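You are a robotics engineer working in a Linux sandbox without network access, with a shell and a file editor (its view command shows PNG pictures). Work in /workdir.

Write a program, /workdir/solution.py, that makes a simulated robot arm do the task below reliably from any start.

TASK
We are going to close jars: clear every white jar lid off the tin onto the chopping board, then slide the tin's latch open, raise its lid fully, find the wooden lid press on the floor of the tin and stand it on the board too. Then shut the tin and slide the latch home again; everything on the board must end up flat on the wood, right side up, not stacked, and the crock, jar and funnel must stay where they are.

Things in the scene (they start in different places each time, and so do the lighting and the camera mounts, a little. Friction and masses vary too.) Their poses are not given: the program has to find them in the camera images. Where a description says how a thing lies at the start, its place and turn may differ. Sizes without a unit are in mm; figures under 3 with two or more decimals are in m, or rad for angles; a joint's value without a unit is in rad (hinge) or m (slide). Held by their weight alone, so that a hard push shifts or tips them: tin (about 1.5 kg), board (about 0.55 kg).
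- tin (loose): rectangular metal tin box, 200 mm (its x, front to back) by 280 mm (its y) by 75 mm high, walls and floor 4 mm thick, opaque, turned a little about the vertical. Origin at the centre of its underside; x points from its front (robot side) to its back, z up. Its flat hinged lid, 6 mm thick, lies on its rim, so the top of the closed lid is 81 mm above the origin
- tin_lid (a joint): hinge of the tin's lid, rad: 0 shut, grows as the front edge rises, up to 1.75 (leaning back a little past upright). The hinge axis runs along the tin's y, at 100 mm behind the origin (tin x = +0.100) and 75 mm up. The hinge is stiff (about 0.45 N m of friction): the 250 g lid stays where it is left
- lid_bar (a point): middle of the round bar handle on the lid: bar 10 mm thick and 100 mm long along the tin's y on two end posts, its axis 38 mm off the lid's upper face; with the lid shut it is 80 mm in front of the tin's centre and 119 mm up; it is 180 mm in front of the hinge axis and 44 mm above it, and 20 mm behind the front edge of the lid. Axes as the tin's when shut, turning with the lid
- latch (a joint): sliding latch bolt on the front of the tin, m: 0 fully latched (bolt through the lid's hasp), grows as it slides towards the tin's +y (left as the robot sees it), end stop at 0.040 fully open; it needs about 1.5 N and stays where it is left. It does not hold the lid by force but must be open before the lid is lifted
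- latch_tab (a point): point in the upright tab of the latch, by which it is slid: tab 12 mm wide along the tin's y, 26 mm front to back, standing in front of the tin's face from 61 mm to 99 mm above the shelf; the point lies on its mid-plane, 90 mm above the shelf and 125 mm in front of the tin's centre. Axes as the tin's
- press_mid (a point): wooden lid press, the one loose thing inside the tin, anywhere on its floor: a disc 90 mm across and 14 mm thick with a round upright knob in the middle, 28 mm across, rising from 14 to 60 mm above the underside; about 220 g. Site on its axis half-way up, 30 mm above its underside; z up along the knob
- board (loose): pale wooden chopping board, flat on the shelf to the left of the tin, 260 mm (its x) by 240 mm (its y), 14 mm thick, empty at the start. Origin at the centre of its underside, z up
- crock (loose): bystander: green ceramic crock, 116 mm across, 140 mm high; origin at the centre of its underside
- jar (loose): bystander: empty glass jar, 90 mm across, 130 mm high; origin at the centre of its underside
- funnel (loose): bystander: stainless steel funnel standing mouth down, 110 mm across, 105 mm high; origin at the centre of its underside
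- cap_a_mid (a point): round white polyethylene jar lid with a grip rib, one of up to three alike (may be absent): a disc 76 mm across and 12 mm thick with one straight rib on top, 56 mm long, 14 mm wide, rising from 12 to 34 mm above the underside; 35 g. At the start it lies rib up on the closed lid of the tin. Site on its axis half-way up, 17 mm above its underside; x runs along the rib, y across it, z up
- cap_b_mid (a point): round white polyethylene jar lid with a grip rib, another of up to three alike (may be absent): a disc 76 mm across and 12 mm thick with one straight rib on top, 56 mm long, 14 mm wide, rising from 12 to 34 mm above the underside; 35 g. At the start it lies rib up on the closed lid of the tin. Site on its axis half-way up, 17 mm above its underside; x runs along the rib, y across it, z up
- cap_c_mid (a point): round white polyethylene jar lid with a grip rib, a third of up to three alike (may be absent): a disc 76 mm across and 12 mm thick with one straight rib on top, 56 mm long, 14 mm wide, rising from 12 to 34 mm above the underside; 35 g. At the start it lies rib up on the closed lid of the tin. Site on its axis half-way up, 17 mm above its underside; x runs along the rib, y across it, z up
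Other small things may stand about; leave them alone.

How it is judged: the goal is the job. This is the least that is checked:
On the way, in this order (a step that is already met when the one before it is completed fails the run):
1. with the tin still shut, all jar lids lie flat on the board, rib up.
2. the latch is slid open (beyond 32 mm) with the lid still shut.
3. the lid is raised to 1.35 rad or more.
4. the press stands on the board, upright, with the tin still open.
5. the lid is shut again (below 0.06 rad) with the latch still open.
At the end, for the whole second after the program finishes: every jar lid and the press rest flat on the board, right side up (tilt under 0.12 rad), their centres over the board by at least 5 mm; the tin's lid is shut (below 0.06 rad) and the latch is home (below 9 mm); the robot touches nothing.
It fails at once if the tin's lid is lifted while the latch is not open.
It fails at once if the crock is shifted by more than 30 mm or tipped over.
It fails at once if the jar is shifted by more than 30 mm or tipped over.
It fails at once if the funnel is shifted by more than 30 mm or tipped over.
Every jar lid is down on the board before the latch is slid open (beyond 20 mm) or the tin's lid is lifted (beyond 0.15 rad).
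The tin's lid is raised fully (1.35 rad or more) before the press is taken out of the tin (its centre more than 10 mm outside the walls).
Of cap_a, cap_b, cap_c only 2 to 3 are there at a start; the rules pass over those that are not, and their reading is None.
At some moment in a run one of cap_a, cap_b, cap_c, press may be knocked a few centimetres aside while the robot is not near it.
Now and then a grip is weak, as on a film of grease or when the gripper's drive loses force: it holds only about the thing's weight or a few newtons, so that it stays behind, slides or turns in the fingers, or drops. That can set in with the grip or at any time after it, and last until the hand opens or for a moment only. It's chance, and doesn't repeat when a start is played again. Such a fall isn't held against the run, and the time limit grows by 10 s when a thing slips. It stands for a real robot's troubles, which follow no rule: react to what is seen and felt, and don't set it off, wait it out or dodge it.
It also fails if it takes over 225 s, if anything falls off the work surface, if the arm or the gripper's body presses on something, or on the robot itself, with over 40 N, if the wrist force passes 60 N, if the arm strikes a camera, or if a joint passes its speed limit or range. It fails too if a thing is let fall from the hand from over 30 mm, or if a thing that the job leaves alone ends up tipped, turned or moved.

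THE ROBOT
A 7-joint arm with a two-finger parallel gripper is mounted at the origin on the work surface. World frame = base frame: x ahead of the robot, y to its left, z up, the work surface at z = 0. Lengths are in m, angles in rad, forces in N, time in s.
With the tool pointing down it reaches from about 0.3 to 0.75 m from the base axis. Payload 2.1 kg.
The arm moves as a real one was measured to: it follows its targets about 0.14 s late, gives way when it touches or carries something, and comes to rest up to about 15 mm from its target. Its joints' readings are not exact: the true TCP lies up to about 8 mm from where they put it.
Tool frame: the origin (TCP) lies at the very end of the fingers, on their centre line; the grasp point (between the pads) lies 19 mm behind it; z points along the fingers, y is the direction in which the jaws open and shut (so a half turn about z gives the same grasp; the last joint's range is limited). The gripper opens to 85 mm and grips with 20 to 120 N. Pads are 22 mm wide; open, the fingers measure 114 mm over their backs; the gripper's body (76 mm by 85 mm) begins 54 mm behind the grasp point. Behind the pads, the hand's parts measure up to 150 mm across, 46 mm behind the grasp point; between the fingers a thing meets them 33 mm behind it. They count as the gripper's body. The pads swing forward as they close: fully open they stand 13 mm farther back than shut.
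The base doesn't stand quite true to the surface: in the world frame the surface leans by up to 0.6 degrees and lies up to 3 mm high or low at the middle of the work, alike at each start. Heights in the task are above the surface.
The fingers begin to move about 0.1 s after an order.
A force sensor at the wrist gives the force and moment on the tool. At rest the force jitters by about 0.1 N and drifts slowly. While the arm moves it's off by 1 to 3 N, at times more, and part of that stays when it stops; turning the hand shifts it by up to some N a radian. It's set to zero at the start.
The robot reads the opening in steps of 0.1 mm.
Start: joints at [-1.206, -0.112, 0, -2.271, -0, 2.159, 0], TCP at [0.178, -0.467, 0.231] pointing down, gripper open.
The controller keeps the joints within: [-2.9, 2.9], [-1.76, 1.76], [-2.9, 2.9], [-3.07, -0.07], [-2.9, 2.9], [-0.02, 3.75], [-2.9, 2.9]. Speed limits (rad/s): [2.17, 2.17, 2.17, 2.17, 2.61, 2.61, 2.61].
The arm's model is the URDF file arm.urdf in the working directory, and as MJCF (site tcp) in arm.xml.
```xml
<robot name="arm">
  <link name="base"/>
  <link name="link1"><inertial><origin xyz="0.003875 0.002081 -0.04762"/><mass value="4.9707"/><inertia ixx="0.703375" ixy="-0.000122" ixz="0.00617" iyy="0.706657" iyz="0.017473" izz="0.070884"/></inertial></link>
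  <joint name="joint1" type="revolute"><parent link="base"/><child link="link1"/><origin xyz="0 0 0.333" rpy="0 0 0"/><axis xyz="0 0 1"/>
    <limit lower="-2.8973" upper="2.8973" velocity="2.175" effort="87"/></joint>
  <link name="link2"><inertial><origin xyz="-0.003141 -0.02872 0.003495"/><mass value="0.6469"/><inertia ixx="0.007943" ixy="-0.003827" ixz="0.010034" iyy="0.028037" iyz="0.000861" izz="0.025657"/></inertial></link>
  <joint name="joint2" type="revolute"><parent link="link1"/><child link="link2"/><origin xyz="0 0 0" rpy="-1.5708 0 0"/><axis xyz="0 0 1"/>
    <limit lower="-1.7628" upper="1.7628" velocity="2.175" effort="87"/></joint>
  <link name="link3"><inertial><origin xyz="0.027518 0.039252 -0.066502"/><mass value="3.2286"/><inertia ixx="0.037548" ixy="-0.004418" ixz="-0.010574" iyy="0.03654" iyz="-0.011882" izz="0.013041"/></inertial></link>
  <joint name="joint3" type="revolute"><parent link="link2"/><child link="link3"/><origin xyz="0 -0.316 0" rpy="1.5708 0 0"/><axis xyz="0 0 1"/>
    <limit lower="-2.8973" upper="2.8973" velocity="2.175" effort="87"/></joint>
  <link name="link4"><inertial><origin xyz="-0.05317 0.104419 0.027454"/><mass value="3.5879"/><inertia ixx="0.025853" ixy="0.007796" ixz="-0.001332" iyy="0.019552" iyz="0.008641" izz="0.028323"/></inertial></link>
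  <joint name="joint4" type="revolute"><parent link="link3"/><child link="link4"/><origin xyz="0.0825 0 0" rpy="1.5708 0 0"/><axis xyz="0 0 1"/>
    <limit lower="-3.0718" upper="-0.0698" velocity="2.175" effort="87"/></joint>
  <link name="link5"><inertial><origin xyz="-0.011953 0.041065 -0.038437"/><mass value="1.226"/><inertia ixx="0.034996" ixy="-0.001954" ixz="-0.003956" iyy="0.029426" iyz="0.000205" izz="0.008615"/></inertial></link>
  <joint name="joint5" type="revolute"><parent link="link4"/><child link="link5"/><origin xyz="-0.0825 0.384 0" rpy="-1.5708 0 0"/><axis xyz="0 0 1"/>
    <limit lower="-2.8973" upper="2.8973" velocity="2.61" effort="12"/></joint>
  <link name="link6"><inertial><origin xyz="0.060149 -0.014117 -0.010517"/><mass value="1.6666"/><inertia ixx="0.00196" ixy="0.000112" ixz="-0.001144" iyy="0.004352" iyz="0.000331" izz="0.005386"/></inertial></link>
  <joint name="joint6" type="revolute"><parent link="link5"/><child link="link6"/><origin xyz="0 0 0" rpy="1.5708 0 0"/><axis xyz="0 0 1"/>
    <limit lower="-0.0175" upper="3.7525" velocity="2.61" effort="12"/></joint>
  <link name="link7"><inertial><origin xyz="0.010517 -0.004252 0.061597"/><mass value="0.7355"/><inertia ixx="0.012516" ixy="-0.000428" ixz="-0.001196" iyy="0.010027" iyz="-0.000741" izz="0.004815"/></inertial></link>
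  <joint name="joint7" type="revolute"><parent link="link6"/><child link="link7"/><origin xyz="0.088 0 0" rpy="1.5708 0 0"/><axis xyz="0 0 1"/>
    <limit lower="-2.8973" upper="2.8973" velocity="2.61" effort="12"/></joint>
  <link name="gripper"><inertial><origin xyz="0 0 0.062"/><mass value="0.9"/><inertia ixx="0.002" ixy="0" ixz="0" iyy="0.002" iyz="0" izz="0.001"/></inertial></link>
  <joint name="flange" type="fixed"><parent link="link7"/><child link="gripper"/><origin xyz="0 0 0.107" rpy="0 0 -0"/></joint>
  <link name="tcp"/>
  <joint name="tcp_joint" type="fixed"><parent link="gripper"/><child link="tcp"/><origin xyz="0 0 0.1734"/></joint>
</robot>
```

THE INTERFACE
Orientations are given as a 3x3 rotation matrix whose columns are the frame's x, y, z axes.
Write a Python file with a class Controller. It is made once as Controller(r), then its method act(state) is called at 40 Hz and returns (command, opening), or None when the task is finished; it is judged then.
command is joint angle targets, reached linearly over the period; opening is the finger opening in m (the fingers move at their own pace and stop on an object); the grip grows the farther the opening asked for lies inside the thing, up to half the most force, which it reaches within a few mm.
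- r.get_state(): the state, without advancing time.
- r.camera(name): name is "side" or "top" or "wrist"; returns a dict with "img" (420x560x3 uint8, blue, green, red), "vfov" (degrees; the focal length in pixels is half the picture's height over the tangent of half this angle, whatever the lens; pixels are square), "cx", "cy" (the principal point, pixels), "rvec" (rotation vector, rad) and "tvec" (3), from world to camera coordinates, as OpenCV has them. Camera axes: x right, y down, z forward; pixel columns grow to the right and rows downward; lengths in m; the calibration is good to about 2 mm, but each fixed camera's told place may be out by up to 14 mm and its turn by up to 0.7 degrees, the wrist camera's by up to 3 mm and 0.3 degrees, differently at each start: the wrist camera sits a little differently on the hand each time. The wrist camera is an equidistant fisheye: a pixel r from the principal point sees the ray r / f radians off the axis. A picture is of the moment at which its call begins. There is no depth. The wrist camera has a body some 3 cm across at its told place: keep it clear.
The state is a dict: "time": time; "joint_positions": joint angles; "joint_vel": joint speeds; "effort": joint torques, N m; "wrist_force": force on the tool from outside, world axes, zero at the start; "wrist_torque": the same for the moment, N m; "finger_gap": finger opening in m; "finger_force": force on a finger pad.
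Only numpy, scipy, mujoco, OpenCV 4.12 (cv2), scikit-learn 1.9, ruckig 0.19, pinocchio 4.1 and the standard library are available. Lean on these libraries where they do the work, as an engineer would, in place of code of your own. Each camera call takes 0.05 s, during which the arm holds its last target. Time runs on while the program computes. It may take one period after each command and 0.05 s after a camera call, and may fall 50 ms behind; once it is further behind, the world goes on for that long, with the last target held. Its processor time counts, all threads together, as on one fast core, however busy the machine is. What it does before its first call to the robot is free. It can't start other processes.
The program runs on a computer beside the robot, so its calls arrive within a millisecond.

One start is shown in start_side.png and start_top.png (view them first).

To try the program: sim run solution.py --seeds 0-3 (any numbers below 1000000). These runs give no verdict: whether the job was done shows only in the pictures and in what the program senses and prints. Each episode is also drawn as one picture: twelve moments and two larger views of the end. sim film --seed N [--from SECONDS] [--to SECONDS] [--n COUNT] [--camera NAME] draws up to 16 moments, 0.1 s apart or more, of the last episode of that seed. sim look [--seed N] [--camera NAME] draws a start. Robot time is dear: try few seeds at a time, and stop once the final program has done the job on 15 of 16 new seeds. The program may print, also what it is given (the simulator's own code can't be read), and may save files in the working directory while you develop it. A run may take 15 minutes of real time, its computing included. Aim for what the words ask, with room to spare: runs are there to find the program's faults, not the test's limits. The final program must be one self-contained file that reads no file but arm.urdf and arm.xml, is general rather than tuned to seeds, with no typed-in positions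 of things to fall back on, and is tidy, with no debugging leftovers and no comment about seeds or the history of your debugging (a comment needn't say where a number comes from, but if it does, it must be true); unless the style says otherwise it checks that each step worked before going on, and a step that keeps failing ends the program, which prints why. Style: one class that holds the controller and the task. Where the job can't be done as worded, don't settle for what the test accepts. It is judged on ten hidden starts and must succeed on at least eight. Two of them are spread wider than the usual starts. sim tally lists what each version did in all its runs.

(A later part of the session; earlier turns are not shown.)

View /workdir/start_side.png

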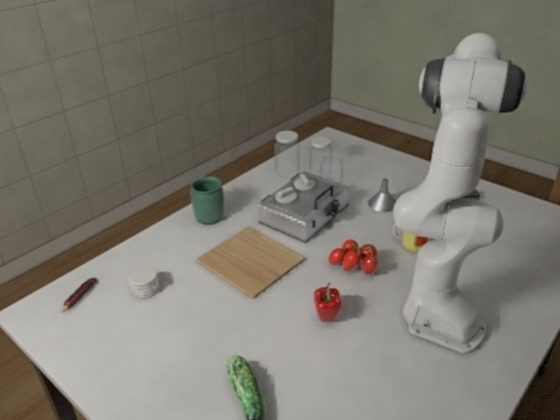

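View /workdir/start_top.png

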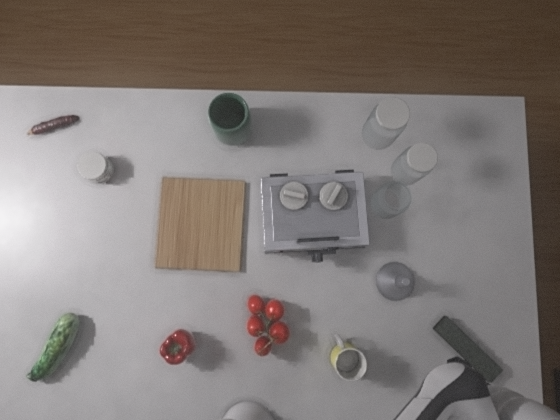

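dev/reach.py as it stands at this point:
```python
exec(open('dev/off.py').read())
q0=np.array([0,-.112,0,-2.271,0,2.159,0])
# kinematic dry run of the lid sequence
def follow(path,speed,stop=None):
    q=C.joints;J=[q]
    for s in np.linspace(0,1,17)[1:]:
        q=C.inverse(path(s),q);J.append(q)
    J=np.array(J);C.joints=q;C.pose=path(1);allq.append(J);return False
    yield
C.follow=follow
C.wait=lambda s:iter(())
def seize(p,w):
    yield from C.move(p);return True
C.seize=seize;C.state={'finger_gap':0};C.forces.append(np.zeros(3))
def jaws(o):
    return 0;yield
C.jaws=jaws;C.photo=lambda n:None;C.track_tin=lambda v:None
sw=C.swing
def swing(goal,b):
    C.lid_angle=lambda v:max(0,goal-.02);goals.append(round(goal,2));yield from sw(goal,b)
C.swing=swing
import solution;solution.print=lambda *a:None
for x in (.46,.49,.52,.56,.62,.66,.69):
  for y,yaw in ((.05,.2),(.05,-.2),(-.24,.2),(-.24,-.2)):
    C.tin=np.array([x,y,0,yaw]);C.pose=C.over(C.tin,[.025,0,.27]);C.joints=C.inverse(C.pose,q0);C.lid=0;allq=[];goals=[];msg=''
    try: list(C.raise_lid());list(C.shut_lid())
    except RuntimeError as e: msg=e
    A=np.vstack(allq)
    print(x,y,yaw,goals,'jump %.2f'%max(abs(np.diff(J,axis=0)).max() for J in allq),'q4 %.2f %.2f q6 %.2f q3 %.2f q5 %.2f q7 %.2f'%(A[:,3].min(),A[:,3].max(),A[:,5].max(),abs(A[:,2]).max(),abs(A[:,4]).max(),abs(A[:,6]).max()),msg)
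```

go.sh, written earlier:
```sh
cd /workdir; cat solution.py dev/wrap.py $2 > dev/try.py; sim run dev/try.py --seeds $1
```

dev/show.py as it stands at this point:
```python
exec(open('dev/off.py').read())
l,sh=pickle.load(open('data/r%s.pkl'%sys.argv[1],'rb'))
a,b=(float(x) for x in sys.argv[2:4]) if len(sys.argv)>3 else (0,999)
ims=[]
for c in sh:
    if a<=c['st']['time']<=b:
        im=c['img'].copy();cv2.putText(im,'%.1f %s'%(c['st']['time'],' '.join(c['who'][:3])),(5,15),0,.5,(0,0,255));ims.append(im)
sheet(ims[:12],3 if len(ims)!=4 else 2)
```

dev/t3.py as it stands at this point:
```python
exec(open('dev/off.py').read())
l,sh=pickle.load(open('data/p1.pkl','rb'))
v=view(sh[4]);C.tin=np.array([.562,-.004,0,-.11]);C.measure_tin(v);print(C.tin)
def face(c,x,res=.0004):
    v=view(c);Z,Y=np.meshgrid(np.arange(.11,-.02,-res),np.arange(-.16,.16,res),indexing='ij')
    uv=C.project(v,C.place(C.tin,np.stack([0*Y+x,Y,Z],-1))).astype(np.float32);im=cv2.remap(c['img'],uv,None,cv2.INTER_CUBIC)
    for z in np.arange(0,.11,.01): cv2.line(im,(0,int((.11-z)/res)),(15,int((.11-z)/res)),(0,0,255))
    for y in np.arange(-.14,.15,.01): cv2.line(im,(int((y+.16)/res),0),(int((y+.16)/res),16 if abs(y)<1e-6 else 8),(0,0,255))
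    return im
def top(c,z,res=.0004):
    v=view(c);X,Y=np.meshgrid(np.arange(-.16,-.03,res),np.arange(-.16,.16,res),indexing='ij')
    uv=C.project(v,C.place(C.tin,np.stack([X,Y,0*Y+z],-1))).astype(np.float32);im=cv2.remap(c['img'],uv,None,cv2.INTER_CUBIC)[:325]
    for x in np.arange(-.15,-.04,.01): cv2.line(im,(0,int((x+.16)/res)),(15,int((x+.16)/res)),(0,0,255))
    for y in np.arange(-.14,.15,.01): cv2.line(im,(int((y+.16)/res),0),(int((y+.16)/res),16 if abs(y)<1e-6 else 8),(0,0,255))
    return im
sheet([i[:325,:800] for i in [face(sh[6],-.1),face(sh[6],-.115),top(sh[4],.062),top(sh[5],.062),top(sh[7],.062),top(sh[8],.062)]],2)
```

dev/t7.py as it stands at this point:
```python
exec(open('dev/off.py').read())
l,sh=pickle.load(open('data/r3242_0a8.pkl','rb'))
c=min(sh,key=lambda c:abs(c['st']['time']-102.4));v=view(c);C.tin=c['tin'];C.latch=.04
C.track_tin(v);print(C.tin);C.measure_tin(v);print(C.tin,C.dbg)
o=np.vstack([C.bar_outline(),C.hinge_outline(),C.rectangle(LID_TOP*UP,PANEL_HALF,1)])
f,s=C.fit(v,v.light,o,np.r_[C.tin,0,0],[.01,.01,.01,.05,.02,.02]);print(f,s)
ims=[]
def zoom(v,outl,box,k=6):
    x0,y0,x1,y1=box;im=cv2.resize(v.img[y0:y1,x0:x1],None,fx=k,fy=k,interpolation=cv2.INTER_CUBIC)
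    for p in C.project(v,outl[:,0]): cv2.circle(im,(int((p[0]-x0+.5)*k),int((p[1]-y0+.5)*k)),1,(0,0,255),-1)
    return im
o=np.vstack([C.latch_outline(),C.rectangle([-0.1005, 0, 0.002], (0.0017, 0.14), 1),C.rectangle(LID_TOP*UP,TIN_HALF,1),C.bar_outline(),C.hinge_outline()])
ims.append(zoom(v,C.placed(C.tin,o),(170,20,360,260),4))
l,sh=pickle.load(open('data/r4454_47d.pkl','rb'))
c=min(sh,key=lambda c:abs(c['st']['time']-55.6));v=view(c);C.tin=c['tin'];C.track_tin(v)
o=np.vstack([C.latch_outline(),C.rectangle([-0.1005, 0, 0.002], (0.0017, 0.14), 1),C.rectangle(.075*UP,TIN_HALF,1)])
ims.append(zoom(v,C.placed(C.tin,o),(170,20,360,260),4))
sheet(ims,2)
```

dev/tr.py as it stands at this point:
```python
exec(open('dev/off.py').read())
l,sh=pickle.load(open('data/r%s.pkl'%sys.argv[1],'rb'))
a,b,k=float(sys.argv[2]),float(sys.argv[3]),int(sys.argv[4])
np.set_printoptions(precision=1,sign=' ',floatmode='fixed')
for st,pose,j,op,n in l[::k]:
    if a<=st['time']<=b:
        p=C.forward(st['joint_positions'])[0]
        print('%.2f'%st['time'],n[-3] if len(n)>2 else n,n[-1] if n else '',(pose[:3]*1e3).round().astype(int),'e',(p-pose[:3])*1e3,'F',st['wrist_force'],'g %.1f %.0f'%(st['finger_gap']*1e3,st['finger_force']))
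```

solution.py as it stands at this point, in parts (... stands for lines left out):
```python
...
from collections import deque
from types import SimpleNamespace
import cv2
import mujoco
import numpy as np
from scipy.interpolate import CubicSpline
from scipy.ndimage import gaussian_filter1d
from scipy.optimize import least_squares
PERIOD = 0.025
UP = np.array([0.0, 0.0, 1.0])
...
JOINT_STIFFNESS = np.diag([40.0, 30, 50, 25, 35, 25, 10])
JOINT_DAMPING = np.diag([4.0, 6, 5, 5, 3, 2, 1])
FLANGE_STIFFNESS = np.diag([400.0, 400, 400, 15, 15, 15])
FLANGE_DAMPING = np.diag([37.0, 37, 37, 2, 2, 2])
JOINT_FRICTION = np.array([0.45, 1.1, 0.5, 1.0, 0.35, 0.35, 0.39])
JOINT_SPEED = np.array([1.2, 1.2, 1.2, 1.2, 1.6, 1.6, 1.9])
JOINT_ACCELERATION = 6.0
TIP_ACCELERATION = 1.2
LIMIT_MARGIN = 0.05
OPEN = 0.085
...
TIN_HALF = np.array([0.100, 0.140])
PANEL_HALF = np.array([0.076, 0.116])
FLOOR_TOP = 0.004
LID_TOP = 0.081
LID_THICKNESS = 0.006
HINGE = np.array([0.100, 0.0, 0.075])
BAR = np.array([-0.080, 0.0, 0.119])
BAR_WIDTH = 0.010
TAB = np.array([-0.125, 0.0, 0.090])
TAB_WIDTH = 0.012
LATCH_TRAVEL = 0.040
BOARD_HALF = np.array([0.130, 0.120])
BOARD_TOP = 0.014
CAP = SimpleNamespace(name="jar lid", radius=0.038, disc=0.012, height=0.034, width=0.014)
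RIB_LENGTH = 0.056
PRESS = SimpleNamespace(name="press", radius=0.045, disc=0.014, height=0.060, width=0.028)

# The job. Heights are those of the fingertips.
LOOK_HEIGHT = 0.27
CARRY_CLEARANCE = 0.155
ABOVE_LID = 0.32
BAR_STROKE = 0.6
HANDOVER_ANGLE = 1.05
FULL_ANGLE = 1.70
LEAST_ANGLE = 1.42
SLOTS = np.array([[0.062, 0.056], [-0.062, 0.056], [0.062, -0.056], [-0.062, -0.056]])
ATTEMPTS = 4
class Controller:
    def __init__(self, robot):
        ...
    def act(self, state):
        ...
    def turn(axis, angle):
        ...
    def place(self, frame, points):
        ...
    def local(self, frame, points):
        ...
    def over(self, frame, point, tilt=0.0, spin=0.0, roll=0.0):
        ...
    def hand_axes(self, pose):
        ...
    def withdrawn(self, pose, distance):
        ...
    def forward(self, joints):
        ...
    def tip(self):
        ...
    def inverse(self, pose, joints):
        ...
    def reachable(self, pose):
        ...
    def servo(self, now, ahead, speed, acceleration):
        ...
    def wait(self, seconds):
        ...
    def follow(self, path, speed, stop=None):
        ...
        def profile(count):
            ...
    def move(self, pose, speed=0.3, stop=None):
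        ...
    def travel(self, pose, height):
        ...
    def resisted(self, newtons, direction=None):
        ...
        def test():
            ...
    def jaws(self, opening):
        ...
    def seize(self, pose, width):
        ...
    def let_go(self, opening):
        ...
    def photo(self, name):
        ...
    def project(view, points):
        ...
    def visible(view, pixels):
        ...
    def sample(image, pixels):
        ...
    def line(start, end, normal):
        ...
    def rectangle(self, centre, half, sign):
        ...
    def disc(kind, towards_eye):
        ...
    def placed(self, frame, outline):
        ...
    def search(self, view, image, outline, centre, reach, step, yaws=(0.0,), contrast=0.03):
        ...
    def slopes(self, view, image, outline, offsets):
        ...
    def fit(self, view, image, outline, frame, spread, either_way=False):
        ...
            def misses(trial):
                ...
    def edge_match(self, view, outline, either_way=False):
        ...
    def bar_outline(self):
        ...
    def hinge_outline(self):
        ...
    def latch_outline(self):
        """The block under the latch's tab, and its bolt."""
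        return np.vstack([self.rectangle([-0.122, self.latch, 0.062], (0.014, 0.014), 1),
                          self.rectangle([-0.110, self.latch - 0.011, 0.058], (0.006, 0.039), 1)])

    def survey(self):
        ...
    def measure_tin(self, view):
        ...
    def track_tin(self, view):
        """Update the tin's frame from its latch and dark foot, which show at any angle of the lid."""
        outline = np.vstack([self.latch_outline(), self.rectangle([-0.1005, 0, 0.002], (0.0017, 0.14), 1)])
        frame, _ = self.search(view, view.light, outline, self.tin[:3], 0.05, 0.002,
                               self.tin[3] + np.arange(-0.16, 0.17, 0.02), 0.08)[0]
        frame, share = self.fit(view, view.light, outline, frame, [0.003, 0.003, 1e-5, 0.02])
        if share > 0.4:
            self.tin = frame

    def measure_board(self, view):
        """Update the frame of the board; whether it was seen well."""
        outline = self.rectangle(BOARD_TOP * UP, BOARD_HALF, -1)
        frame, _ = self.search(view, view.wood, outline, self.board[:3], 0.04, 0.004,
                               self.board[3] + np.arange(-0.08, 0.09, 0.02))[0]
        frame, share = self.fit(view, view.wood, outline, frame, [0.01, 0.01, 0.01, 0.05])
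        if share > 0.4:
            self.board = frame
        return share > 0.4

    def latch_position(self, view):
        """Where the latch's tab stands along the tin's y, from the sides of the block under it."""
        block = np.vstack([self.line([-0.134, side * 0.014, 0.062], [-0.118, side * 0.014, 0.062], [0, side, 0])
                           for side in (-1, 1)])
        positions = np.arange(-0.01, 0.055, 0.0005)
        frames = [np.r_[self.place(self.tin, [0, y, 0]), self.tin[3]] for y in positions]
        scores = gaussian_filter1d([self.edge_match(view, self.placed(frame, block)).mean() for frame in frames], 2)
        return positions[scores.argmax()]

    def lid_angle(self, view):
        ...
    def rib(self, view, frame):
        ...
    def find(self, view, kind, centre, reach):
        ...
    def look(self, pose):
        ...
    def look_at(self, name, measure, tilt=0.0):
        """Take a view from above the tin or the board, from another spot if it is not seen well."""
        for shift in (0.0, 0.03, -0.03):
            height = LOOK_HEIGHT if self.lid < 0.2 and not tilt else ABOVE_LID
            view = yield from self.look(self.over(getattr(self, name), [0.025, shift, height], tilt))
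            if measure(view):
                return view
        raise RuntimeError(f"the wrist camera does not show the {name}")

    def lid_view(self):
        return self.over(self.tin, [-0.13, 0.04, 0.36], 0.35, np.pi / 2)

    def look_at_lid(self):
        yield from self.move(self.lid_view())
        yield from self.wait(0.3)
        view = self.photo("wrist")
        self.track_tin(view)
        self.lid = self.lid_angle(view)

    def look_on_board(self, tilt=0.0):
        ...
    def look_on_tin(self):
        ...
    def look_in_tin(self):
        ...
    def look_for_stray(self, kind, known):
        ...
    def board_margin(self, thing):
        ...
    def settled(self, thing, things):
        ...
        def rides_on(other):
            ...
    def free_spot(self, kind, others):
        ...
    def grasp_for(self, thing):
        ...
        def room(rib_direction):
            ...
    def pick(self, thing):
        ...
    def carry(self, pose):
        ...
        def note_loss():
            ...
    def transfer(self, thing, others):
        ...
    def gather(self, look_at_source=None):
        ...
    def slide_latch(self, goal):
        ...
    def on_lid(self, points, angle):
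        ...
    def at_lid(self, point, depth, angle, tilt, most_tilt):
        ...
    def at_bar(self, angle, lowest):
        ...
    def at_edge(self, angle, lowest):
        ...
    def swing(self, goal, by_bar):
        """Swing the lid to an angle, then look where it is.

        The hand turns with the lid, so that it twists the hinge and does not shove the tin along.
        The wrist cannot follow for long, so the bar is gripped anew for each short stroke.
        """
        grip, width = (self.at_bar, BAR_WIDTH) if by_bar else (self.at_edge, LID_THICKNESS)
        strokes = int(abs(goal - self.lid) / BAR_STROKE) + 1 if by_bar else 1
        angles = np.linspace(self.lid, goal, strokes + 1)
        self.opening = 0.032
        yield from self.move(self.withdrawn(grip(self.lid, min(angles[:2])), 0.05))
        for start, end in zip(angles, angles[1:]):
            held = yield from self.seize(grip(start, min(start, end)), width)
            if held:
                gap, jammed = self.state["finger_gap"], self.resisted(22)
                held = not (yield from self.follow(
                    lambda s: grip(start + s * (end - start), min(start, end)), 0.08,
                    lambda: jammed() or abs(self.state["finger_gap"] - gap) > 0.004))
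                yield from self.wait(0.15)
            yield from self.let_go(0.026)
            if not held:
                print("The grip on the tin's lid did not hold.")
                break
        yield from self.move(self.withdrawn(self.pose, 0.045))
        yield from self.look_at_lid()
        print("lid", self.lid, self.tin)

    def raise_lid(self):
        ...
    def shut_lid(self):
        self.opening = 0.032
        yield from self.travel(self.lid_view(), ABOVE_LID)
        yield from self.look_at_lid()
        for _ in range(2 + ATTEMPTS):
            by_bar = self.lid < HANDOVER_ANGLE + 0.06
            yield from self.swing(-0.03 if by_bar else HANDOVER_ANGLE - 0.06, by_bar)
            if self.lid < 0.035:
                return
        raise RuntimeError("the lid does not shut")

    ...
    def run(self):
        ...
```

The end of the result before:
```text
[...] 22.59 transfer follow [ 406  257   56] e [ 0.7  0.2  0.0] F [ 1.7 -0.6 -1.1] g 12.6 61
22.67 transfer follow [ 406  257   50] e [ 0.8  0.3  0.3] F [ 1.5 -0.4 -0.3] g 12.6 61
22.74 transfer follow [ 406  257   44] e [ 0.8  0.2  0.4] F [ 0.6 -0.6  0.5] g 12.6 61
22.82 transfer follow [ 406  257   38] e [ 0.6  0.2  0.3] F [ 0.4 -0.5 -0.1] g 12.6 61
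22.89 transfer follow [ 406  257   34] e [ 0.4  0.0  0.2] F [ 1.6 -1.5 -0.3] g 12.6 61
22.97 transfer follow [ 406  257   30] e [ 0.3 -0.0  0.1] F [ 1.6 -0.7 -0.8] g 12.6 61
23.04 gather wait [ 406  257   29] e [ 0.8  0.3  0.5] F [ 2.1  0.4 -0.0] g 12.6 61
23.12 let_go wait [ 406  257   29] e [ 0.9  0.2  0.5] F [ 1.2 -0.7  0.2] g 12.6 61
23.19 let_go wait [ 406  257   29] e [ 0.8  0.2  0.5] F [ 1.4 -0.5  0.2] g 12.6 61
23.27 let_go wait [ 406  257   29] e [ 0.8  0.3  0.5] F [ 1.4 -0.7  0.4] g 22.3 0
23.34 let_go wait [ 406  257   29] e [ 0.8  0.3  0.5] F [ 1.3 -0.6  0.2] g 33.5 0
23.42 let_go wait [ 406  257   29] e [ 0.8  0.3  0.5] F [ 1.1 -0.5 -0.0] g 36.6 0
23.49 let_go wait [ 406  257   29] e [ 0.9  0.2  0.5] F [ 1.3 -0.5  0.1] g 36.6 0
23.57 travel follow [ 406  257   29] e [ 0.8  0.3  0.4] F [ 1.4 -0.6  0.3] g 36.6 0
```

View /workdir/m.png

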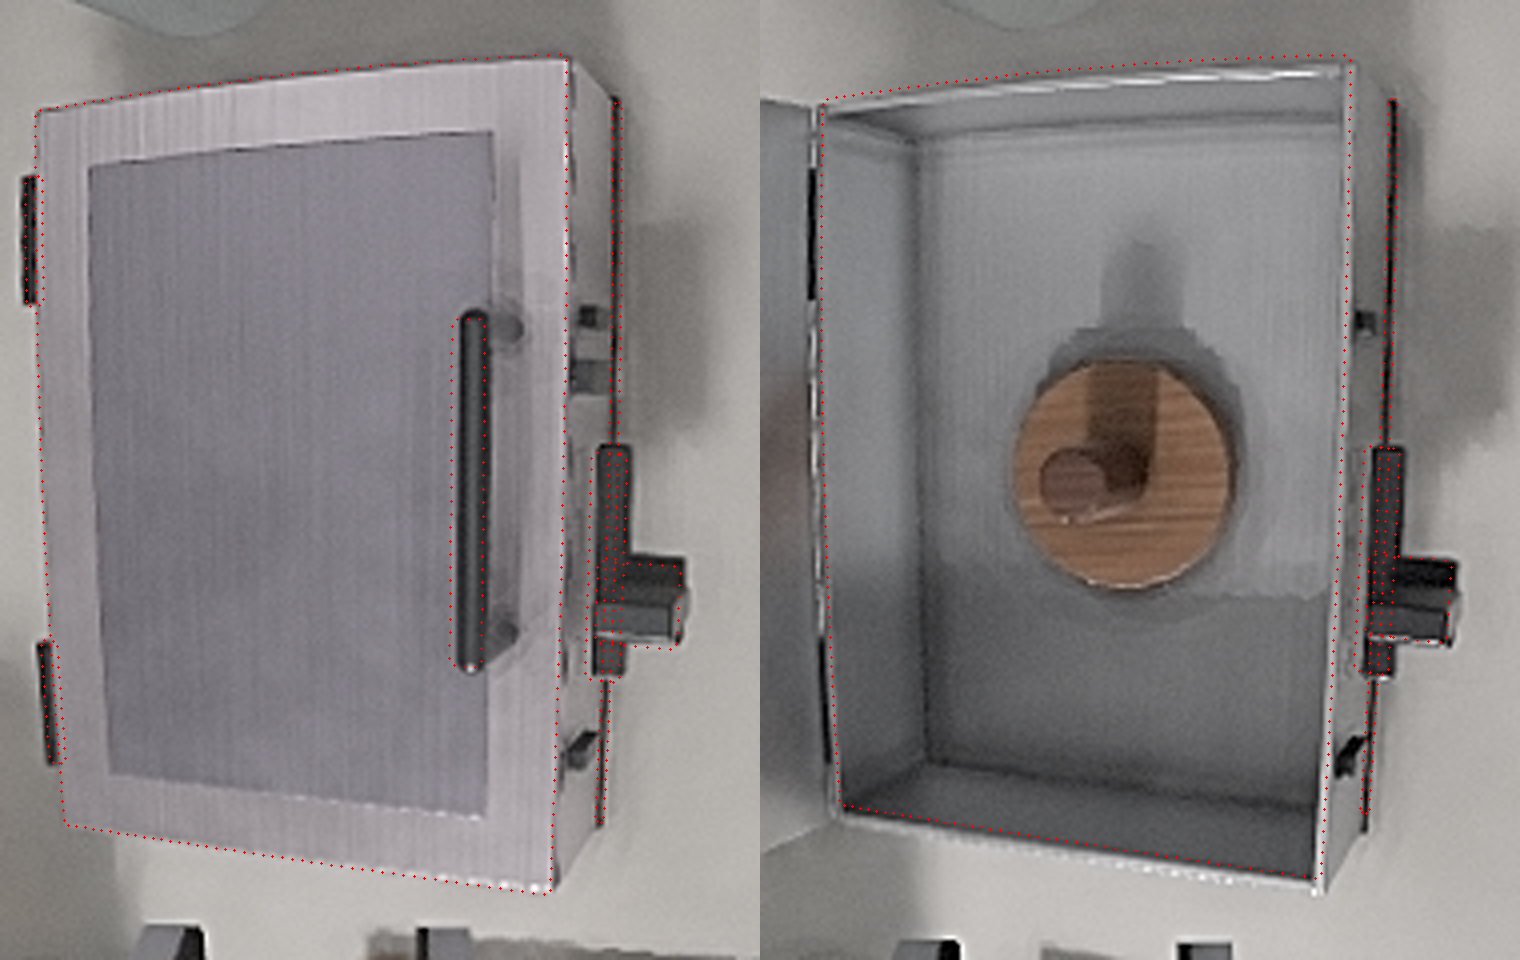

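```bash
cd /workdir; cat > dev/t8.py <<'E'
exec(open('dev/off.py').read())
V=[]
l,sh=pickle.load(open('data/p1.pkl','rb'))
for k in (3,4,5,6,7,8):
    v=view(sh[k]);C.tin=np.array([.5617,-.0033,.0026,-.11]);C.latch=.0015
    if k in (3,4,7,8): C.measure_tin(v)
    V.append((v,C.tin.copy(),.0015))
l,sh=pickle.load(open('data/r3242_0a8.pkl','rb'))
c=min(sh,key=lambda c:abs(c['st']['time']-102.4));v=view(c);C.tin=c['tin'];C.latch=.0385;C.measure_tin(v);V.append((v,C.tin.copy(),.0385))
def edge(v,tin,a,b,n):
    o=C.placed(tin,C.line(a,b,n));off=np.arange(-6,6.1,.25);px,ac,sl=C.slopes(v,v.light,o,off);k=off[sl.mean(0).argmax()]
    u=px.mean(0)+k*ac.mean(0);d=(u-v.centre)/v.focal;r=np.linalg.norm(d);ray=np.r_[d/r*np.sin(r),np.cos(r)]@v.axes
    e=C.local(tin,v.eye);ray=ray@C.turn('z',tin[3]);return e,ray
for name,ax,f in (('block front',0,lambda L:([-.134,L-.013,.055],[-.134,L-.008,.055],[-1,0,0])),('bolt front',0,lambda L:([-.116,L-.045,.055],[-.116,L-.02,.055],[-1,0,0])),('bolt back',0,lambda L:([-.106,L-.028,.06],[-.106,L-.016,.06],[1,0,0])),
   ('block -y',1,lambda L:([-.131,L-.014,.055],[-.12,L-.014,.055],[0,-1,0])),('block +y',1,lambda L:([-.131,L+.014,.055],[-.12,L+.014,.055],[0,1,0])),('bolt -y',1,lambda L:([-.114,L-.05,.055],[-.108,L-.05,.055],[0,-1,0])),('bolt +y',1,lambda L:([-.114,L+.028,.055],[-.108,L+.028,.055],[0,1,0]))):
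    print(name)
    for v,tin,L in V:
        e,r=edge(v,tin,*f(L));p=e+r*(.055-e[2])/r[2];print('   slope %.2f  at z=55: %.1f'%(r[ax]/-r[2],(p[ax]-L*ax)*1e3))
E
python3 dev/t8.py | paste - - - - - - - - | sed 's/  */ /g; s/at z=55://g; s/slope//g'
```

```text
block front	  -0.10  -136.7	  -0.28  -136.8	  0.16  -135.7	  0.72  -138.7	  -0.26  -134.9	  -0.26  -130.9	  0.14  -136.4
bolt front	  -0.05  -117.5	  -0.21  -117.8	  0.24  -116.0	  0.81  -119.6	  -0.18  -115.6	  -0.21  -117.6	  0.18  -117.7
bolt back	  -0.02  -105.8	  -0.17  -105.5	  0.29  -104.6	  0.91  -100.4	  -0.14  -103.8	  -0.16  -105.5	  0.21  -105.3
block -y	  -0.04  -14.6	  -0.07  -14.6	  -0.03  -14.6	  0.02  -15.0	  0.28  -15.5	  -0.35  -18.5	  0.14  -14.7
block +y	  0.03  14.3	  0.03  14.0	  0.09  15.7	  0.17  15.6	  0.41  19.2	  -0.22  17.6	  0.21  13.3
bolt -y	  -0.14  -51.8	  -0.21  -52.2	  -0.19  -52.4	  -0.17  -52.5	  0.13  -52.7	  -0.48  -52.0	  0.06  -52.0
bolt +y	  0.07  27.7	  0.08  27.6	  0.14  28.2	  0.24  28.6	  0.44  26.3	  -0.17  29.9	  0.24  27.6
```

```bash
cd /workdir; python3 - <<'E'
exec(open('dev/ed.py').read())
rep('''self.rectangle([-0.122, self.latch, 0.062], (0.014, 0.014), 1),
                          self.rectangle([-0.110, self.latch - 0.011, 0.058], (0.006, 0.039), 1)''','''self.rectangle([-0.121, self.latch, 0.055], (0.0155, 0.0145), 1),
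                          self.rectangle([-0.111, self.latch - 0.012, 0.055], (0.006, 0.04), 1)''')
rep("self.line([-0.134, side * 0.014, 0.062], [-0.118, side * 0.014, 0.062], [0, side, 0])","self.line([-0.135, side * 0.0145, 0.055], [-0.119, side * 0.0145, 0.055], [0, side, 0])")
cut("        frame, _ = self.search(view, view.light, outline, self.tin[:3], 0.05","    def measure_board",'''        starts = self.search(view, view.light, outline, self.tin[:3], 0.05, 0.002,
                             self.tin[3] + np.arange(-0.16, 0.17, 0.02), 0.08)[:2]
        frame, share = max((self.fit(view, view.light, outline, start, [0.003, 0.003, 1e-5, 0.02])
                            for start in [self.tin] + [start for start, _ in starts]), key=lambda result: result[1])
        self.dbg2 = share
        if share > 0.4:
            self.tin = frame

''')
rep("[-0.13, 0.04, 0.36], 0.35","[-0.12, 0.05, 0.42], 0.32")
rep("LOOK_HEIGHT = 0.27","LOOK_HEIGHT = 0.28")
rep("[0.025, shift, height]","[0.035, shift, height]")
rep('''    def look_at_lid(self):
''','''    def look_at_lid(self, left_at=None):
        """Update the tin's frame and the lid's angle. An angle known from the hand stands if the view agrees."""
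''')
rep('''        self.lid = self.lid_angle(view)
''','''        seen = self.lid_angle(view)
        print("lid seen", seen, left_at, self.tin, self.dbg2)
        self.lid = left_at if left_at is not None and abs(seen - left_at) < 0.07 else seen
''')
rep('''        yield from self.look_at_lid()
        print("lid", self.lid, self.tin)
''','''        yield from self.look_at_lid(goal if held and not by_bar else None)
''')
rep('''        yield from self.look_at_lid()
        for _''','''        yield from self.look_at_lid(self.lid)
        for _''')
save()
E
python3 dev/reach.py 2>&1| tail -3;  sh dev/go.sh 1-3;sh dev/go.sh 5
```

```text
    print("lid seen", seen, left_at, self.tin, self.dbg2)
                                               ^^^^^^^^^
AttributeError: 'Controller' object has no attribute 'dbg2'
seed 1: ran (118.52 s, 2.55 s of it while the program computed)
  peaks (forces smoothed over 0.04 s; joint_speed as a share of its limit): {'wrist_N': 16.24, 'joint_speed': 0.73}
  printed:
    29.6 latch 8.673617379884035e-18 [0.5705 0.0186 0.0027 0.1084]
    37.6 latch 0.03900000000000004 [0.5713 0.0179 0.0028 0.1155]
    48.0 lid seen 1.0200000000000002 None [0.5787 0.0226 0.0028 0.1259] 0.8863636363636364
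    56.1 lid seen 1.6500000000000004 1.68 [0.5815 0.0247 0.0028 0.1321] 0.9
    86.9 lid seen 1.6500000000000004 1.68 [0.5814 0.0249 0.0028 0.1325] 0.8772727272727273
    95.2 lid seen 1.0100000000000002 0.99 [0.5831 0.0253 0.0028 0.1234] 0.8954545454545455
    105.2 lid seen 6.938893903907228e-18 None [0.5891 0.0256 0.0028 0.1258] 0.8636363636363636
    107.2 latch 0.03900000000000004 [0.5857 0.02   0.0031 0.1232]
    115.2 latch 8.673617379884035e-18 [0.5855 0.0195 0.0028 0.1281]
    117.0 Done.
    117.0 tag 5721_529 tin [0.5855 0.0195 0.0028 0.1281] board [ 0.4841  0.3409  0.0014 -0.0107]
seed 2: ran (114.33 s, 2.58 s of it while the program computed)
  peaks (forces smoothed over 0.04 s; joint_speed as a share of its limit): {'wrist_N': 15.6, 'joint_speed': 0.73}
  printed:
    10.0 The jar lid slipped out of the fingers.
    38.5 latch 0.002500000000000011 [ 0.6025 -0.1125  0.0012 -0.0965]
    46.6 latch 0.041500000000000044 [ 0.6027 -0.1125  0.0014 -0.0962]
    57.3 lid seen 1.0300000000000002 None [ 0.6059 -0.1125  0.0014 -0.0924] 0.8909090909090909
    65.2 lid seen 1.6400000000000003 1.6199999999999999 [ 0.6066 -0.1121  0.0014 -0.0903] 0.8863636363636364
    82.5 lid seen 1.6400000000000003 1.6199999999999999 [ 0.6067 -0.1117  0.0014 -0.0898] 0.8954545454545455
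    90.5 lid seen 1.0100000000000002 0.99 [ 0.6071 -0.1117  0.0014 -0.0922] 0.8909090909090909
    100.7 lid seen -0.009999999999999995 None [ 0.6107 -0.1127  0.0014 -0.0934] 0.8818181818181818
    102.7 latch 0.04100000000000004 [ 0.611  -0.1135  0.0008 -0.0906]
    110.9 latch 0.0010000000000000096 [ 0.6107 -0.1133  0.0016 -0.0925]
    112.8 Done.
    112.8 tag 8623_a34 tin [ 0.6107 -0.1133  0.0016 -0.0925] board [ 0.5459  0.2584  0.0015 -0.074 ]
seed 3: ran (105.5 s, 2.6 s of it while the program computed)
  peaks (forces smoothed over 0.04 s; joint_speed as a share of its limit): {'wrist_N': 15.97, 'joint_speed': 0.73}
  printed:
    29.8 latch 0.002500000000000011 [ 0.5409 -0.1646  0.0025  0.0242]
    37.7 latch 0.03900000000000004 [ 0.541  -0.1647  0.0026  0.0247]
    48.0 lid seen 1.0200000000000002 None [ 0.5469 -0.165   0.0026  0.0232] 0.9090909090909091
    55.8 lid seen 1.7100000000000002 1.7 [ 0.5485 -0.1659  0.0026  0.0096] 0.8954545454545455
    74.2 lid seen 1.7100000000000002 1.7 [ 0.5484 -0.1659  0.0026  0.009 ] 0.8909090909090909
    82.2 lid seen 1.0100000000000002 0.99 [ 0.5493 -0.1651  0.0026  0.0067] 0.9
    92.0 lid seen -0.009999999999999995 None [ 0.553  -0.1662  0.0026  0.0094] 0.8909090909090909
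    94.2 latch 0.03850000000000004 [ 0.5497 -0.1654  0.0024  0.011 ]
    102.1 latch 0.00150000000000001 [ 0.5501 -0.1674  0.0029  0.027 ]
    104.0 Done.
    104.0 tag 4454_87e tin [ 0.5501 -0.1674  0.0029  0.027 ] board [ 0.4658  0.1941  0.0012 -0.0544]
seed 1 drawn, picture: /workdir/pics/film_12_1.png
seed 2 drawn, picture: /workdir/pics/film_12_2.png
seed 3 drawn, picture: /workdir/pics/film_12_3.png
3 run
seed 5: ran (106.4 s, 2.35 s of it while the program computed)
  peaks (forces smoothed over 0.04 s; joint_speed as a share of its limit): {'wrist_N': 15.49, 'joint_speed': 0.73}
  printed:
    30.3 latch 0.0030000000000000113 [ 0.5807 -0.1108  0.0011 -0.0519]
    38.3 latch 0.04100000000000004 [ 0.5812 -0.1107  0.001  -0.0518]
    48.9 lid seen 1.0300000000000002 None [ 0.5859 -0.1145  0.001  -0.0471] 0.9090909090909091
    56.9 lid seen 1.6800000000000004 1.66 [ 0.5861 -0.1148  0.001  -0.0458] 0.9090909090909091
    74.7 lid seen 1.6800000000000004 1.66 [ 0.5861 -0.1147  0.001  -0.0477] 0.9090909090909091
    82.9 lid seen 1.0100000000000002 0.99 [ 0.5863 -0.1147  0.001  -0.0467] 0.9
    92.9 lid seen 6.938893903907228e-18 None [ 0.5895 -0.1153  0.001  -0.0483] 0.8863636363636364
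    95.0 latch 0.04100000000000004 [ 0.585  -0.1118  0.0011 -0.0464]
    103.1 latch 0.0005000000000000091 [ 0.585  -0.1112  0.0011 -0.051 ]
    104.9 Done.
    104.9 tag 7640_f09 tin [ 0.585  -0.1112  0.0011 -0.051 ] board [ 0.4666  0.2159  0.0006 -0.075 ]
seed 5 drawn, picture: /workdir/pics/film_13_5.png
1 run
```

View /workdir/pics/film_12_1.png

```bash
cd /workdir; cat > dev/peaks.py <<'E'
exec(open('dev/off.py').read())
for tag in sys.argv[1:]:
  l,sh=pickle.load(open('data/r%s.pkl'%tag,'rb'))
  F=np.array([s[0]['wrist_force'] for s in l]);N=np.linalg.norm(F-[-2,-2,0],axis=1);N=np.convolve(N,[.5,.5],'same');out=[]
  for i in range(len(l)):
      if N[i]>8.5 and N[i]==N[max(0,i-30):i+30].max(): out.append('%.1f %s/%s %.0f'%(l[i][0]['time'],l[i][4][2] if len(l[i][4])>2 else '',l[i][4][-2],N[i]))
  print(tag,'; '.join(out))
E
python3 dev/peaks.py 5721_529 8623_a34 4454_87e 7640_f09; python3 dev/tr.py 5721_529 96.5 104 7
```

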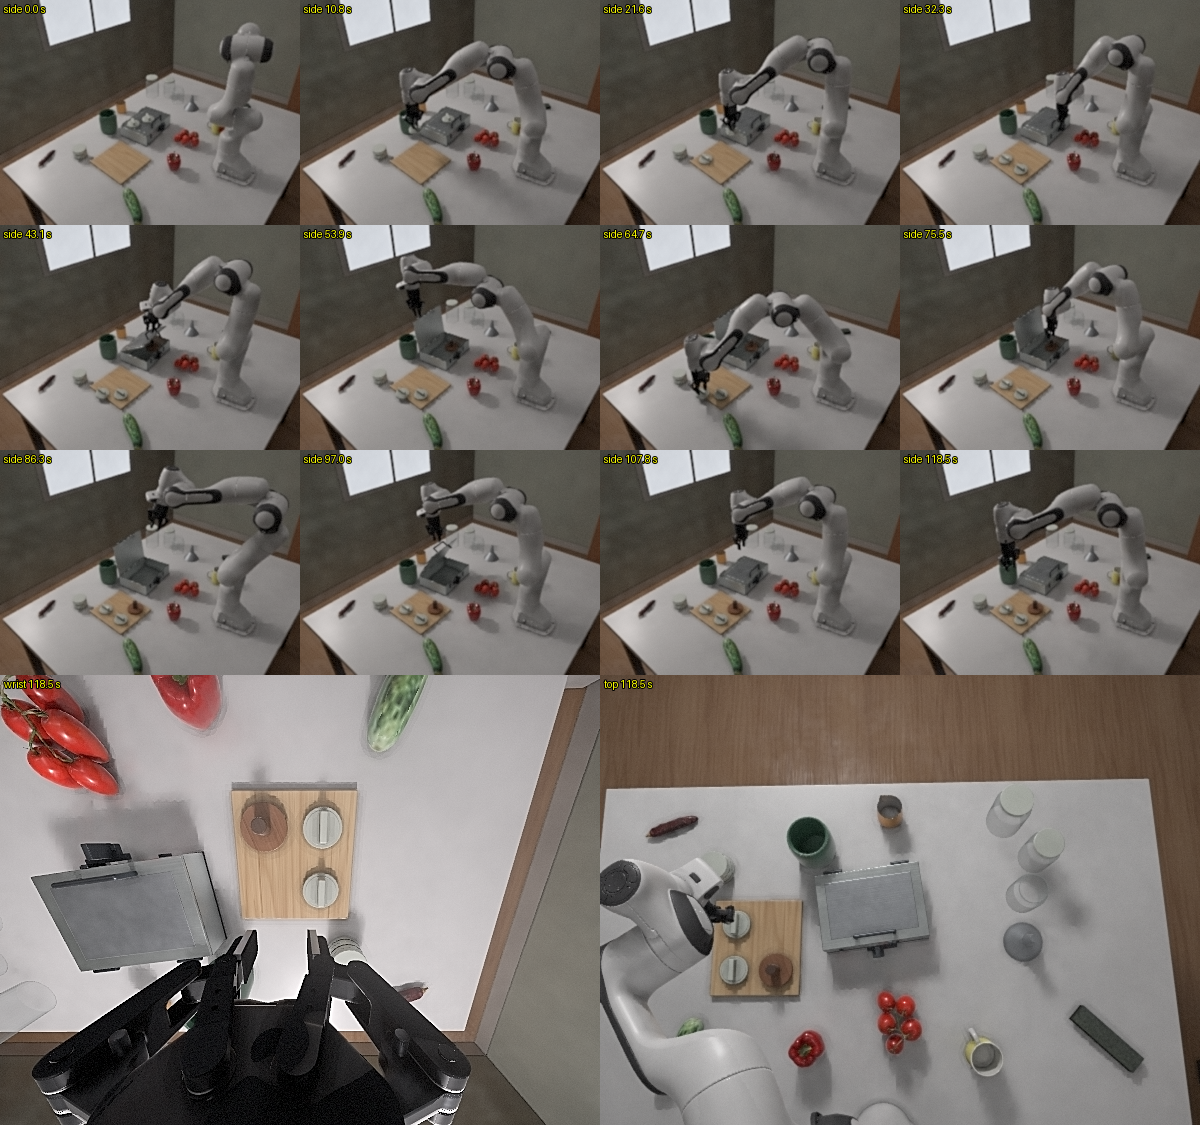

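```text
5721_529 12.7 transfer/move 10; 33.0 move/move 15; 34.1 wait/slide_latch 15; 41.0 swing/swing 9; 43.8 swing/jaws 10; 59.3 look_in_tin/move 9; 68.4 transfer/move 9; 78.6 transfer/move 9; 92.5 swing/swing 11; 97.8 swing/jaws 9; 98.9 swing/swing 11; 102.5 swing/swing 12; 111.9 move/move 11
8623_a34 33.1 transfer/move 9; 43.1 move/move 15; 76.8 transfer/transfer 23; 98.3 swing/swing 11; 107.3 wait/slide_latch 9
4454_87e 11.9 transfer/transfer 20; 24.5 transfer/transfer 11; 33.0 move/move 11; 34.0 move/move 14; 79.4 swing/swing 9; 85.6 swing/swing 9; 98.2 move/move 9
7640_f09 12.8 transfer/move 11; 34.5 move/move 15; 90.2 swing/swing 9; 99.6 wait/slide_latch 9
96.55 swing follow [ 619   32  292] e [-0.0 -0.6 -1.0] F [-0.2  3.4 -0.4] g 32.1 0
96.72 swing follow [ 623   32  288] e [ 0.3  0.0 -0.3] F [-1.0  3.1  0.6] g 32.1 0
96.90 seize follow [ 623   32  286] e [-0.1 -0.1  0.4] F [-1.9  2.9  1.1] g 32.1 0
97.08 seize follow [ 622   31  271] e [ 0.0  0.2  0.7] F [-2.6  3.7  0.4] g 32.1 0
97.25 seize follow [ 621   30  250] e [ 0.6  0.2 -0.8] F [-1.9  2.9 -1.2] g 32.1 0
97.42 seize follow [ 620   29  239] e [ 0.5  0.5 -0.1] F [-1.4  3.4 -0.6] g 32.1 0
97.60 seize wait [ 620   29  238] e [ 0.4  0.4  0.1] F [-1.7  3.3  0.4] g 32.1 0
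97.78 seize wait [ 620   29  238] e [-0.7  0.1  0.5] F [-7.5  2.7  5.4] g 11.3 3
97.95 seize wait [ 620   29  238] e [-1.0  0.1  0.8] F [-3.3  3.1  1.4] g 7.8 59
98.12 shut_lid follow [ 619   29  238] e [-0.1  0.2  1.1] F [-1.4  2.8  2.6] g 7.8 59
98.30 shut_lid follow [ 613   28  235] e [ 2.5  0.4  2.3] F [-0.7  4.3  3.4] g 7.8 59
98.47 shut_lid follow [ 600   27  229] e [ 2.6  0.4  3.1] F [-1.3  4.2  5.6] g 7.8 59
98.65 shut_lid follow [ 583   25  218] e [ 2.2  0.3  4.1] F [-4.4  3.0  7.1] g 7.8 59
98.83 shut_lid follow [ 567   23  206] e [ 1.1  0.0  4.6] F [-7.9  3.4  7.5] g 7.8 60
99.00 shut_lid follow [ 556   21  195] e [-0.1 -0.2  4.1] F [-7.1  2.5  6.3] g 7.8 59
99.17 shut_lid follow [ 551   21  188] e [-0.1 -0.4  2.6] F [-7.5  1.5  5.5] g 7.8 59
99.35 shut_lid follow [ 550   21  187] e [ 0.2 -0.3  2.4] F [-7.0  1.9  5.4] g 7.8 59
99.53 let_go wait [ 550   21  187] e [ 0.2 -0.3  2.4] F [-6.9  2.1  5.3] g 7.8 59
99.70 let_go wait [ 550   21  187] e [ 0.0 -0.3  1.7] F [-2.4  3.4 -0.5] g 17.4 0
99.88 seize follow [ 550   21  187] e [-0.4 -0.3  0.2] F [-2.1  3.1  0.1] g 25.9 0
100.05 seize follow [ 550   21  187] e [-0.6 -0.4  0.2] F [-2.6  3.1 -0.3] g 25.9 0
100.22 seize follow [ 549   21  187] e [-0.4 -0.4 -0.5] F [-2.0  3.1 -0.1] g 25.9 0
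100.40 seize follow [ 547   20  187] e [ 0.5 -1.5 -0.7] F [-2.7  3.1 -0.1] g 25.9 0
100.58 seize follow [ 544   20  187] e [ 0.1  0.1 -0.3] F [-1.9  4.0  0.6] g 25.9 0
100.75 seize follow [ 542   20  187] e [-0.3  1.4  0.7] F [-0.8  3.4 -0.3] g 25.9 0
100.92 seize follow [ 541   20  187] e [-0.2  0.1  0.2] F [-0.6  3.0 -0.0] g 25.9 0
101.10 seize follow [ 540   20  186] e [ 0.4  0.5 -0.3] F [-1.0  3.2  0.5] g 25.9 0
101.28 seize wait [ 540   20  186] e [ 0.4  0.7 -0.4] F [-1.7  3.1  0.5] g 23.5 0
101.45 seize wait [ 540   20  186] e [-1.4  0.3  0.1] F [-2.5  3.1  0.5] g 7.8 58
101.62 shut_lid follow [ 540   20  186] e [-0.9  0.3  0.6] F [-2.6  3.0  3.4] g 7.8 59
101.80 shut_lid follow [ 535   19  178] e [ 0.0  0.5  1.8] F [-2.1  2.6  5.3] g 7.8 59
101.97 shut_lid follow [ 525   18  161] e [-0.7  0.2  0.9] F [-5.9  1.1  4.6] g 7.8 59
102.15 shut_lid follow [ 515   17  138] e [-1.3 -0.1 -0.5] F [-7.4  2.6  4.6] g 7.8 59
102.33 shut_lid follow [ 508   16  117] e [-1.4 -0.2 -1.7] F [-6.0  2.8  1.6] g 7.8 59
102.50 shut_lid follow [ 506   15  105] e [-0.8 -0.2 -0.1] F [-9.9  1.4 11.5] g 7.8 60
102.67 shut_lid follow [ 506   15  103] e [ 0.7  0.2  2.3] F [-6.9  1.5  7.2] g 7.8 59
102.85 let_go wait [ 506   15  103] e [ 0.7  0.1  2.3] F [-6.7  1.5  7.2] g 7.8 59
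103.03 let_go wait [ 506   15  103] e [ 0.8  0.4  1.9] F [-2.2  2.9  0.4] g 17.4 0
103.20 swing follow [ 506   15  103] e [ 0.4  1.5  0.6] F [-2.0  3.1  0.2] g 25.9 0
103.38 swing follow [ 503   15  114] e [ 1.9  1.4 -1.9] F [-1.5  2.9 -0.6] g 25.9 0
103.55 swing follow [ 496   15  141] e [ 2.3  0.5 -2.6] F [-1.7  3.3  1.6] g 25.9 0
103.72 look_at_lid follow [ 495   15  147] e [ 1.1  0.4  0.5] F [-2.4  3.0  0.5] g 25.9 0
103.90 look_at_lid follow [ 494   17  157] e [ 0.2 -0.1  0.4] F [-2.3  3.6 -1.3] g 25.9 0
```

```bash
cd /workdir; cat > dev/t9.py <<'E'
exec(open('dev/off.py').read())
for tag in sys.argv[1:]:
  l,sh=pickle.load(open('data/r%s.pkl'%tag,'rb'));print(tag)
  for i in range(1,len(l)):
    if l[i][3]==0 and l[i-1][3]>0 and 'swing' in l[i][4]:
        F0=np.mean([s[0]['wrist_force'] for s in l[i:i+4]],0);p,Rm=C.forward(l[i][0]['joint_positions']);ax=Rm[:,1]*np.sign(Rm[0,1])
        j=i+14;k=j
        while l[k][3]==0:k+=1
        Fs=np.array([s[0]['wrist_force']-F0 for s in l[j:k]]);n=len(Fs)//4
        print('  %.1f'%l[i][0]['time'],' '.join('%.0f:%.0f'%(s[0]['finger_gap']*1e3,(s[0]['wrist_force']-F0)@ax) for s in l[i+5:i+14]),'| Fx',np.round([Fs[a*n:a*n+n,0].mean() for a in range(4)],1),'Fz',np.round([Fs[a*n:a*n+n,2].mean() for a in range(4)],1))
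E
python3 dev/t9.py 5721_529 8623_a34 4454_87e 7640_f09
```

```text
5721_529
  40.1 30:0 26:0 22:0 19:0 15:-0 11:-3 8:-2 8:-2 8:-2 | Fx [-1.6 -1.5 -1.  -2. ] Fz [-1.  -3.  -1.6 -1.7]
  43.6 24:0 20:-0 16:0 13:-6 9:1 8:-1 8:-1 8:-1 8:-1 | Fx [-0.8 -2.  -1.2 -1.5] Fz [-3.1 -3.  -2.9 -1.9]
  50.0 30:-0 26:-0 22:-0 19:-0 15:-0 11:-3 7:-3 5:0 5:-2 | Fx [-2.  -2.1 -1.2 -1.3] Fz [-0.6 -1.  -1.9 -3.4]
  90.1 30:0 26:0 22:-0 19:0 15:0 11:-2 7:-2 5:2 5:-1 | Fx [ 0.2 -0.5 -4.3 -6.1] Fz [2.1 4.  7.3 7.5]
  97.5 30:0 26:-0 22:-0 19:-0 15:-5 11:-6 8:1 8:-2 8:-2 | Fx [-0.6  0.1 -5.7 -5.5] Fz [2.1 5.1 6.7 4.9]
  101.2 24:-0 20:-0 16:0 13:-10 9:-1 8:0 8:-1 8:-1 8:-1 | Fx [-1.1 -4.  -4.9 -5.5] Fz [2.8 4.6 1.8 6.3]
8623_a34
  49.1 30:0 26:-0 22:-0 19:0 15:-4 11:-3 8:-1 8:-2 8:-2 | Fx [-0.8 -1.2 -2.3 -2.3] Fz [-1.5 -4.2 -1.8 -1.8]
  52.7 24:0 20:0 16:0 13:-0 9:-1 8:0 8:0 8:0 8:0 | Fx [-0.2 -1.5 -1.9 -1.7] Fz [-2.8 -3.1 -2.1 -1.9]
  59.3 30:-0 26:-0 22:-0 19:0 15:0 11:-0 7:-1 5:1 5:-1 | Fx [-1.4 -2.  -1.7 -1.9] Fz [-0.8 -0.4 -0.8 -1.8]
  85.6 30:0 26:0 22:0 19:-0 15:0 11:0 7:-3 5:-1 5:-1 | Fx [ 0.9  0.5 -1.8 -3. ] Fz [1.3 2.8 4.5 5.3]
  92.8 30:-0 26:-0 22:-0 19:0 15:-0 11:-5 8:0 8:-0 8:-0 | Fx [-0.2  0.3 -3.2 -4.2] Fz [1.3 3.9 4.7 4.4]
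  96.6 24:-0 20:-0 16:-0 13:-6 9:-2 8:-0 8:-1 8:-2 8:-1 | Fx [-1.3 -3.2 -4.5 -5.2] Fz [2.9 3.9 2.3 8.2]
4454_87e
  40.2 30:0 26:-0 22:-0 19:0 15:-0 11:-9 8:-1 8:-1 8:-1 | Fx [-0.8 -1.9 -2.1 -2.6] Fz [-1.  -3.3 -1.8 -1.8]
  43.7 24:0 20:-0 16:0 13:-5 9:1 8:-1 8:-1 8:-1 8:-1 | Fx [-0.6 -1.7 -1.2 -1.7] Fz [-3.5 -3.1 -2.  -1.9]
  50.0 30:0 26:0 22:0 19:0 15:-0 11:-2 7:-3 5:1 5:-2 | Fx [-2.1 -2.6 -1.1 -1.5] Fz [-0.5 -0.7 -1.7 -2.6]
  77.2 30:0 26:0 22:0 19:-0 15:0 11:-3 7:-3 5:-0 5:-1 | Fx [ 0.8 -0.3 -2.9 -4.8] Fz [1.6 3.  7.2 7.3]
  84.5 30:0 26:0 22:-0 19:-0 15:0 11:-6 8:-1 8:-0 8:-1 | Fx [ 0.1  0.  -5.2 -4.8] Fz [1.9 4.8 6.2 4.6]
  88.0 24:-0 20:-0 16:0 13:-8 9:-1 8:0 8:-1 8:-1 8:-1 | Fx [-1.2 -2.6 -3.7 -2.2] Fz [3.1 4.7 1.8 2.8]
7640_f09
  40.8 30:0 26:-0 22:-0 19:0 15:-0 11:2 8:-5 8:-2 8:-2 | Fx [-0.4 -1.  -1.7 -1.3] Fz [-0.6 -4.1 -2.3 -2.6]
  44.3 24:0 20:0 16:0 13:-6 9:1 8:-1 8:-1 8:-1 8:-1 | Fx [-0.7 -1.5 -0.8 -1. ] Fz [-3.2 -2.6 -1.5 -1.3]
  50.8 30:0 26:-0 22:-0 19:-0 15:-0 11:-2 7:-3 5:1 5:-0 | Fx [-1.1 -2.4 -1.1 -1. ] Fz [-1.  -0.6 -1.2 -1.9]
  77.8 30:-0 26:0 22:-0 19:0 15:-0 11:-0 7:-3 5:-1 5:-1 | Fx [ 0.3  0.4 -3.6 -5.7] Fz [1.7 3.  5.5 6.5]
  85.2 30:0 26:-0 22:0 19:0 15:-0 11:-5 8:0 8:-1 8:-1 | Fx [-0.2 -0.3 -4.2 -5.9] Fz [1.4 4.2 5.1 4.8]
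  88.8 24:-0 20:-0 16:-0 13:-5 9:-3 8:-1 8:-2 8:-2 8:-2 | Fx [-1.8 -4.3 -5.9 -6.7] Fz [2.8 4.9 2.7 7.3]
```

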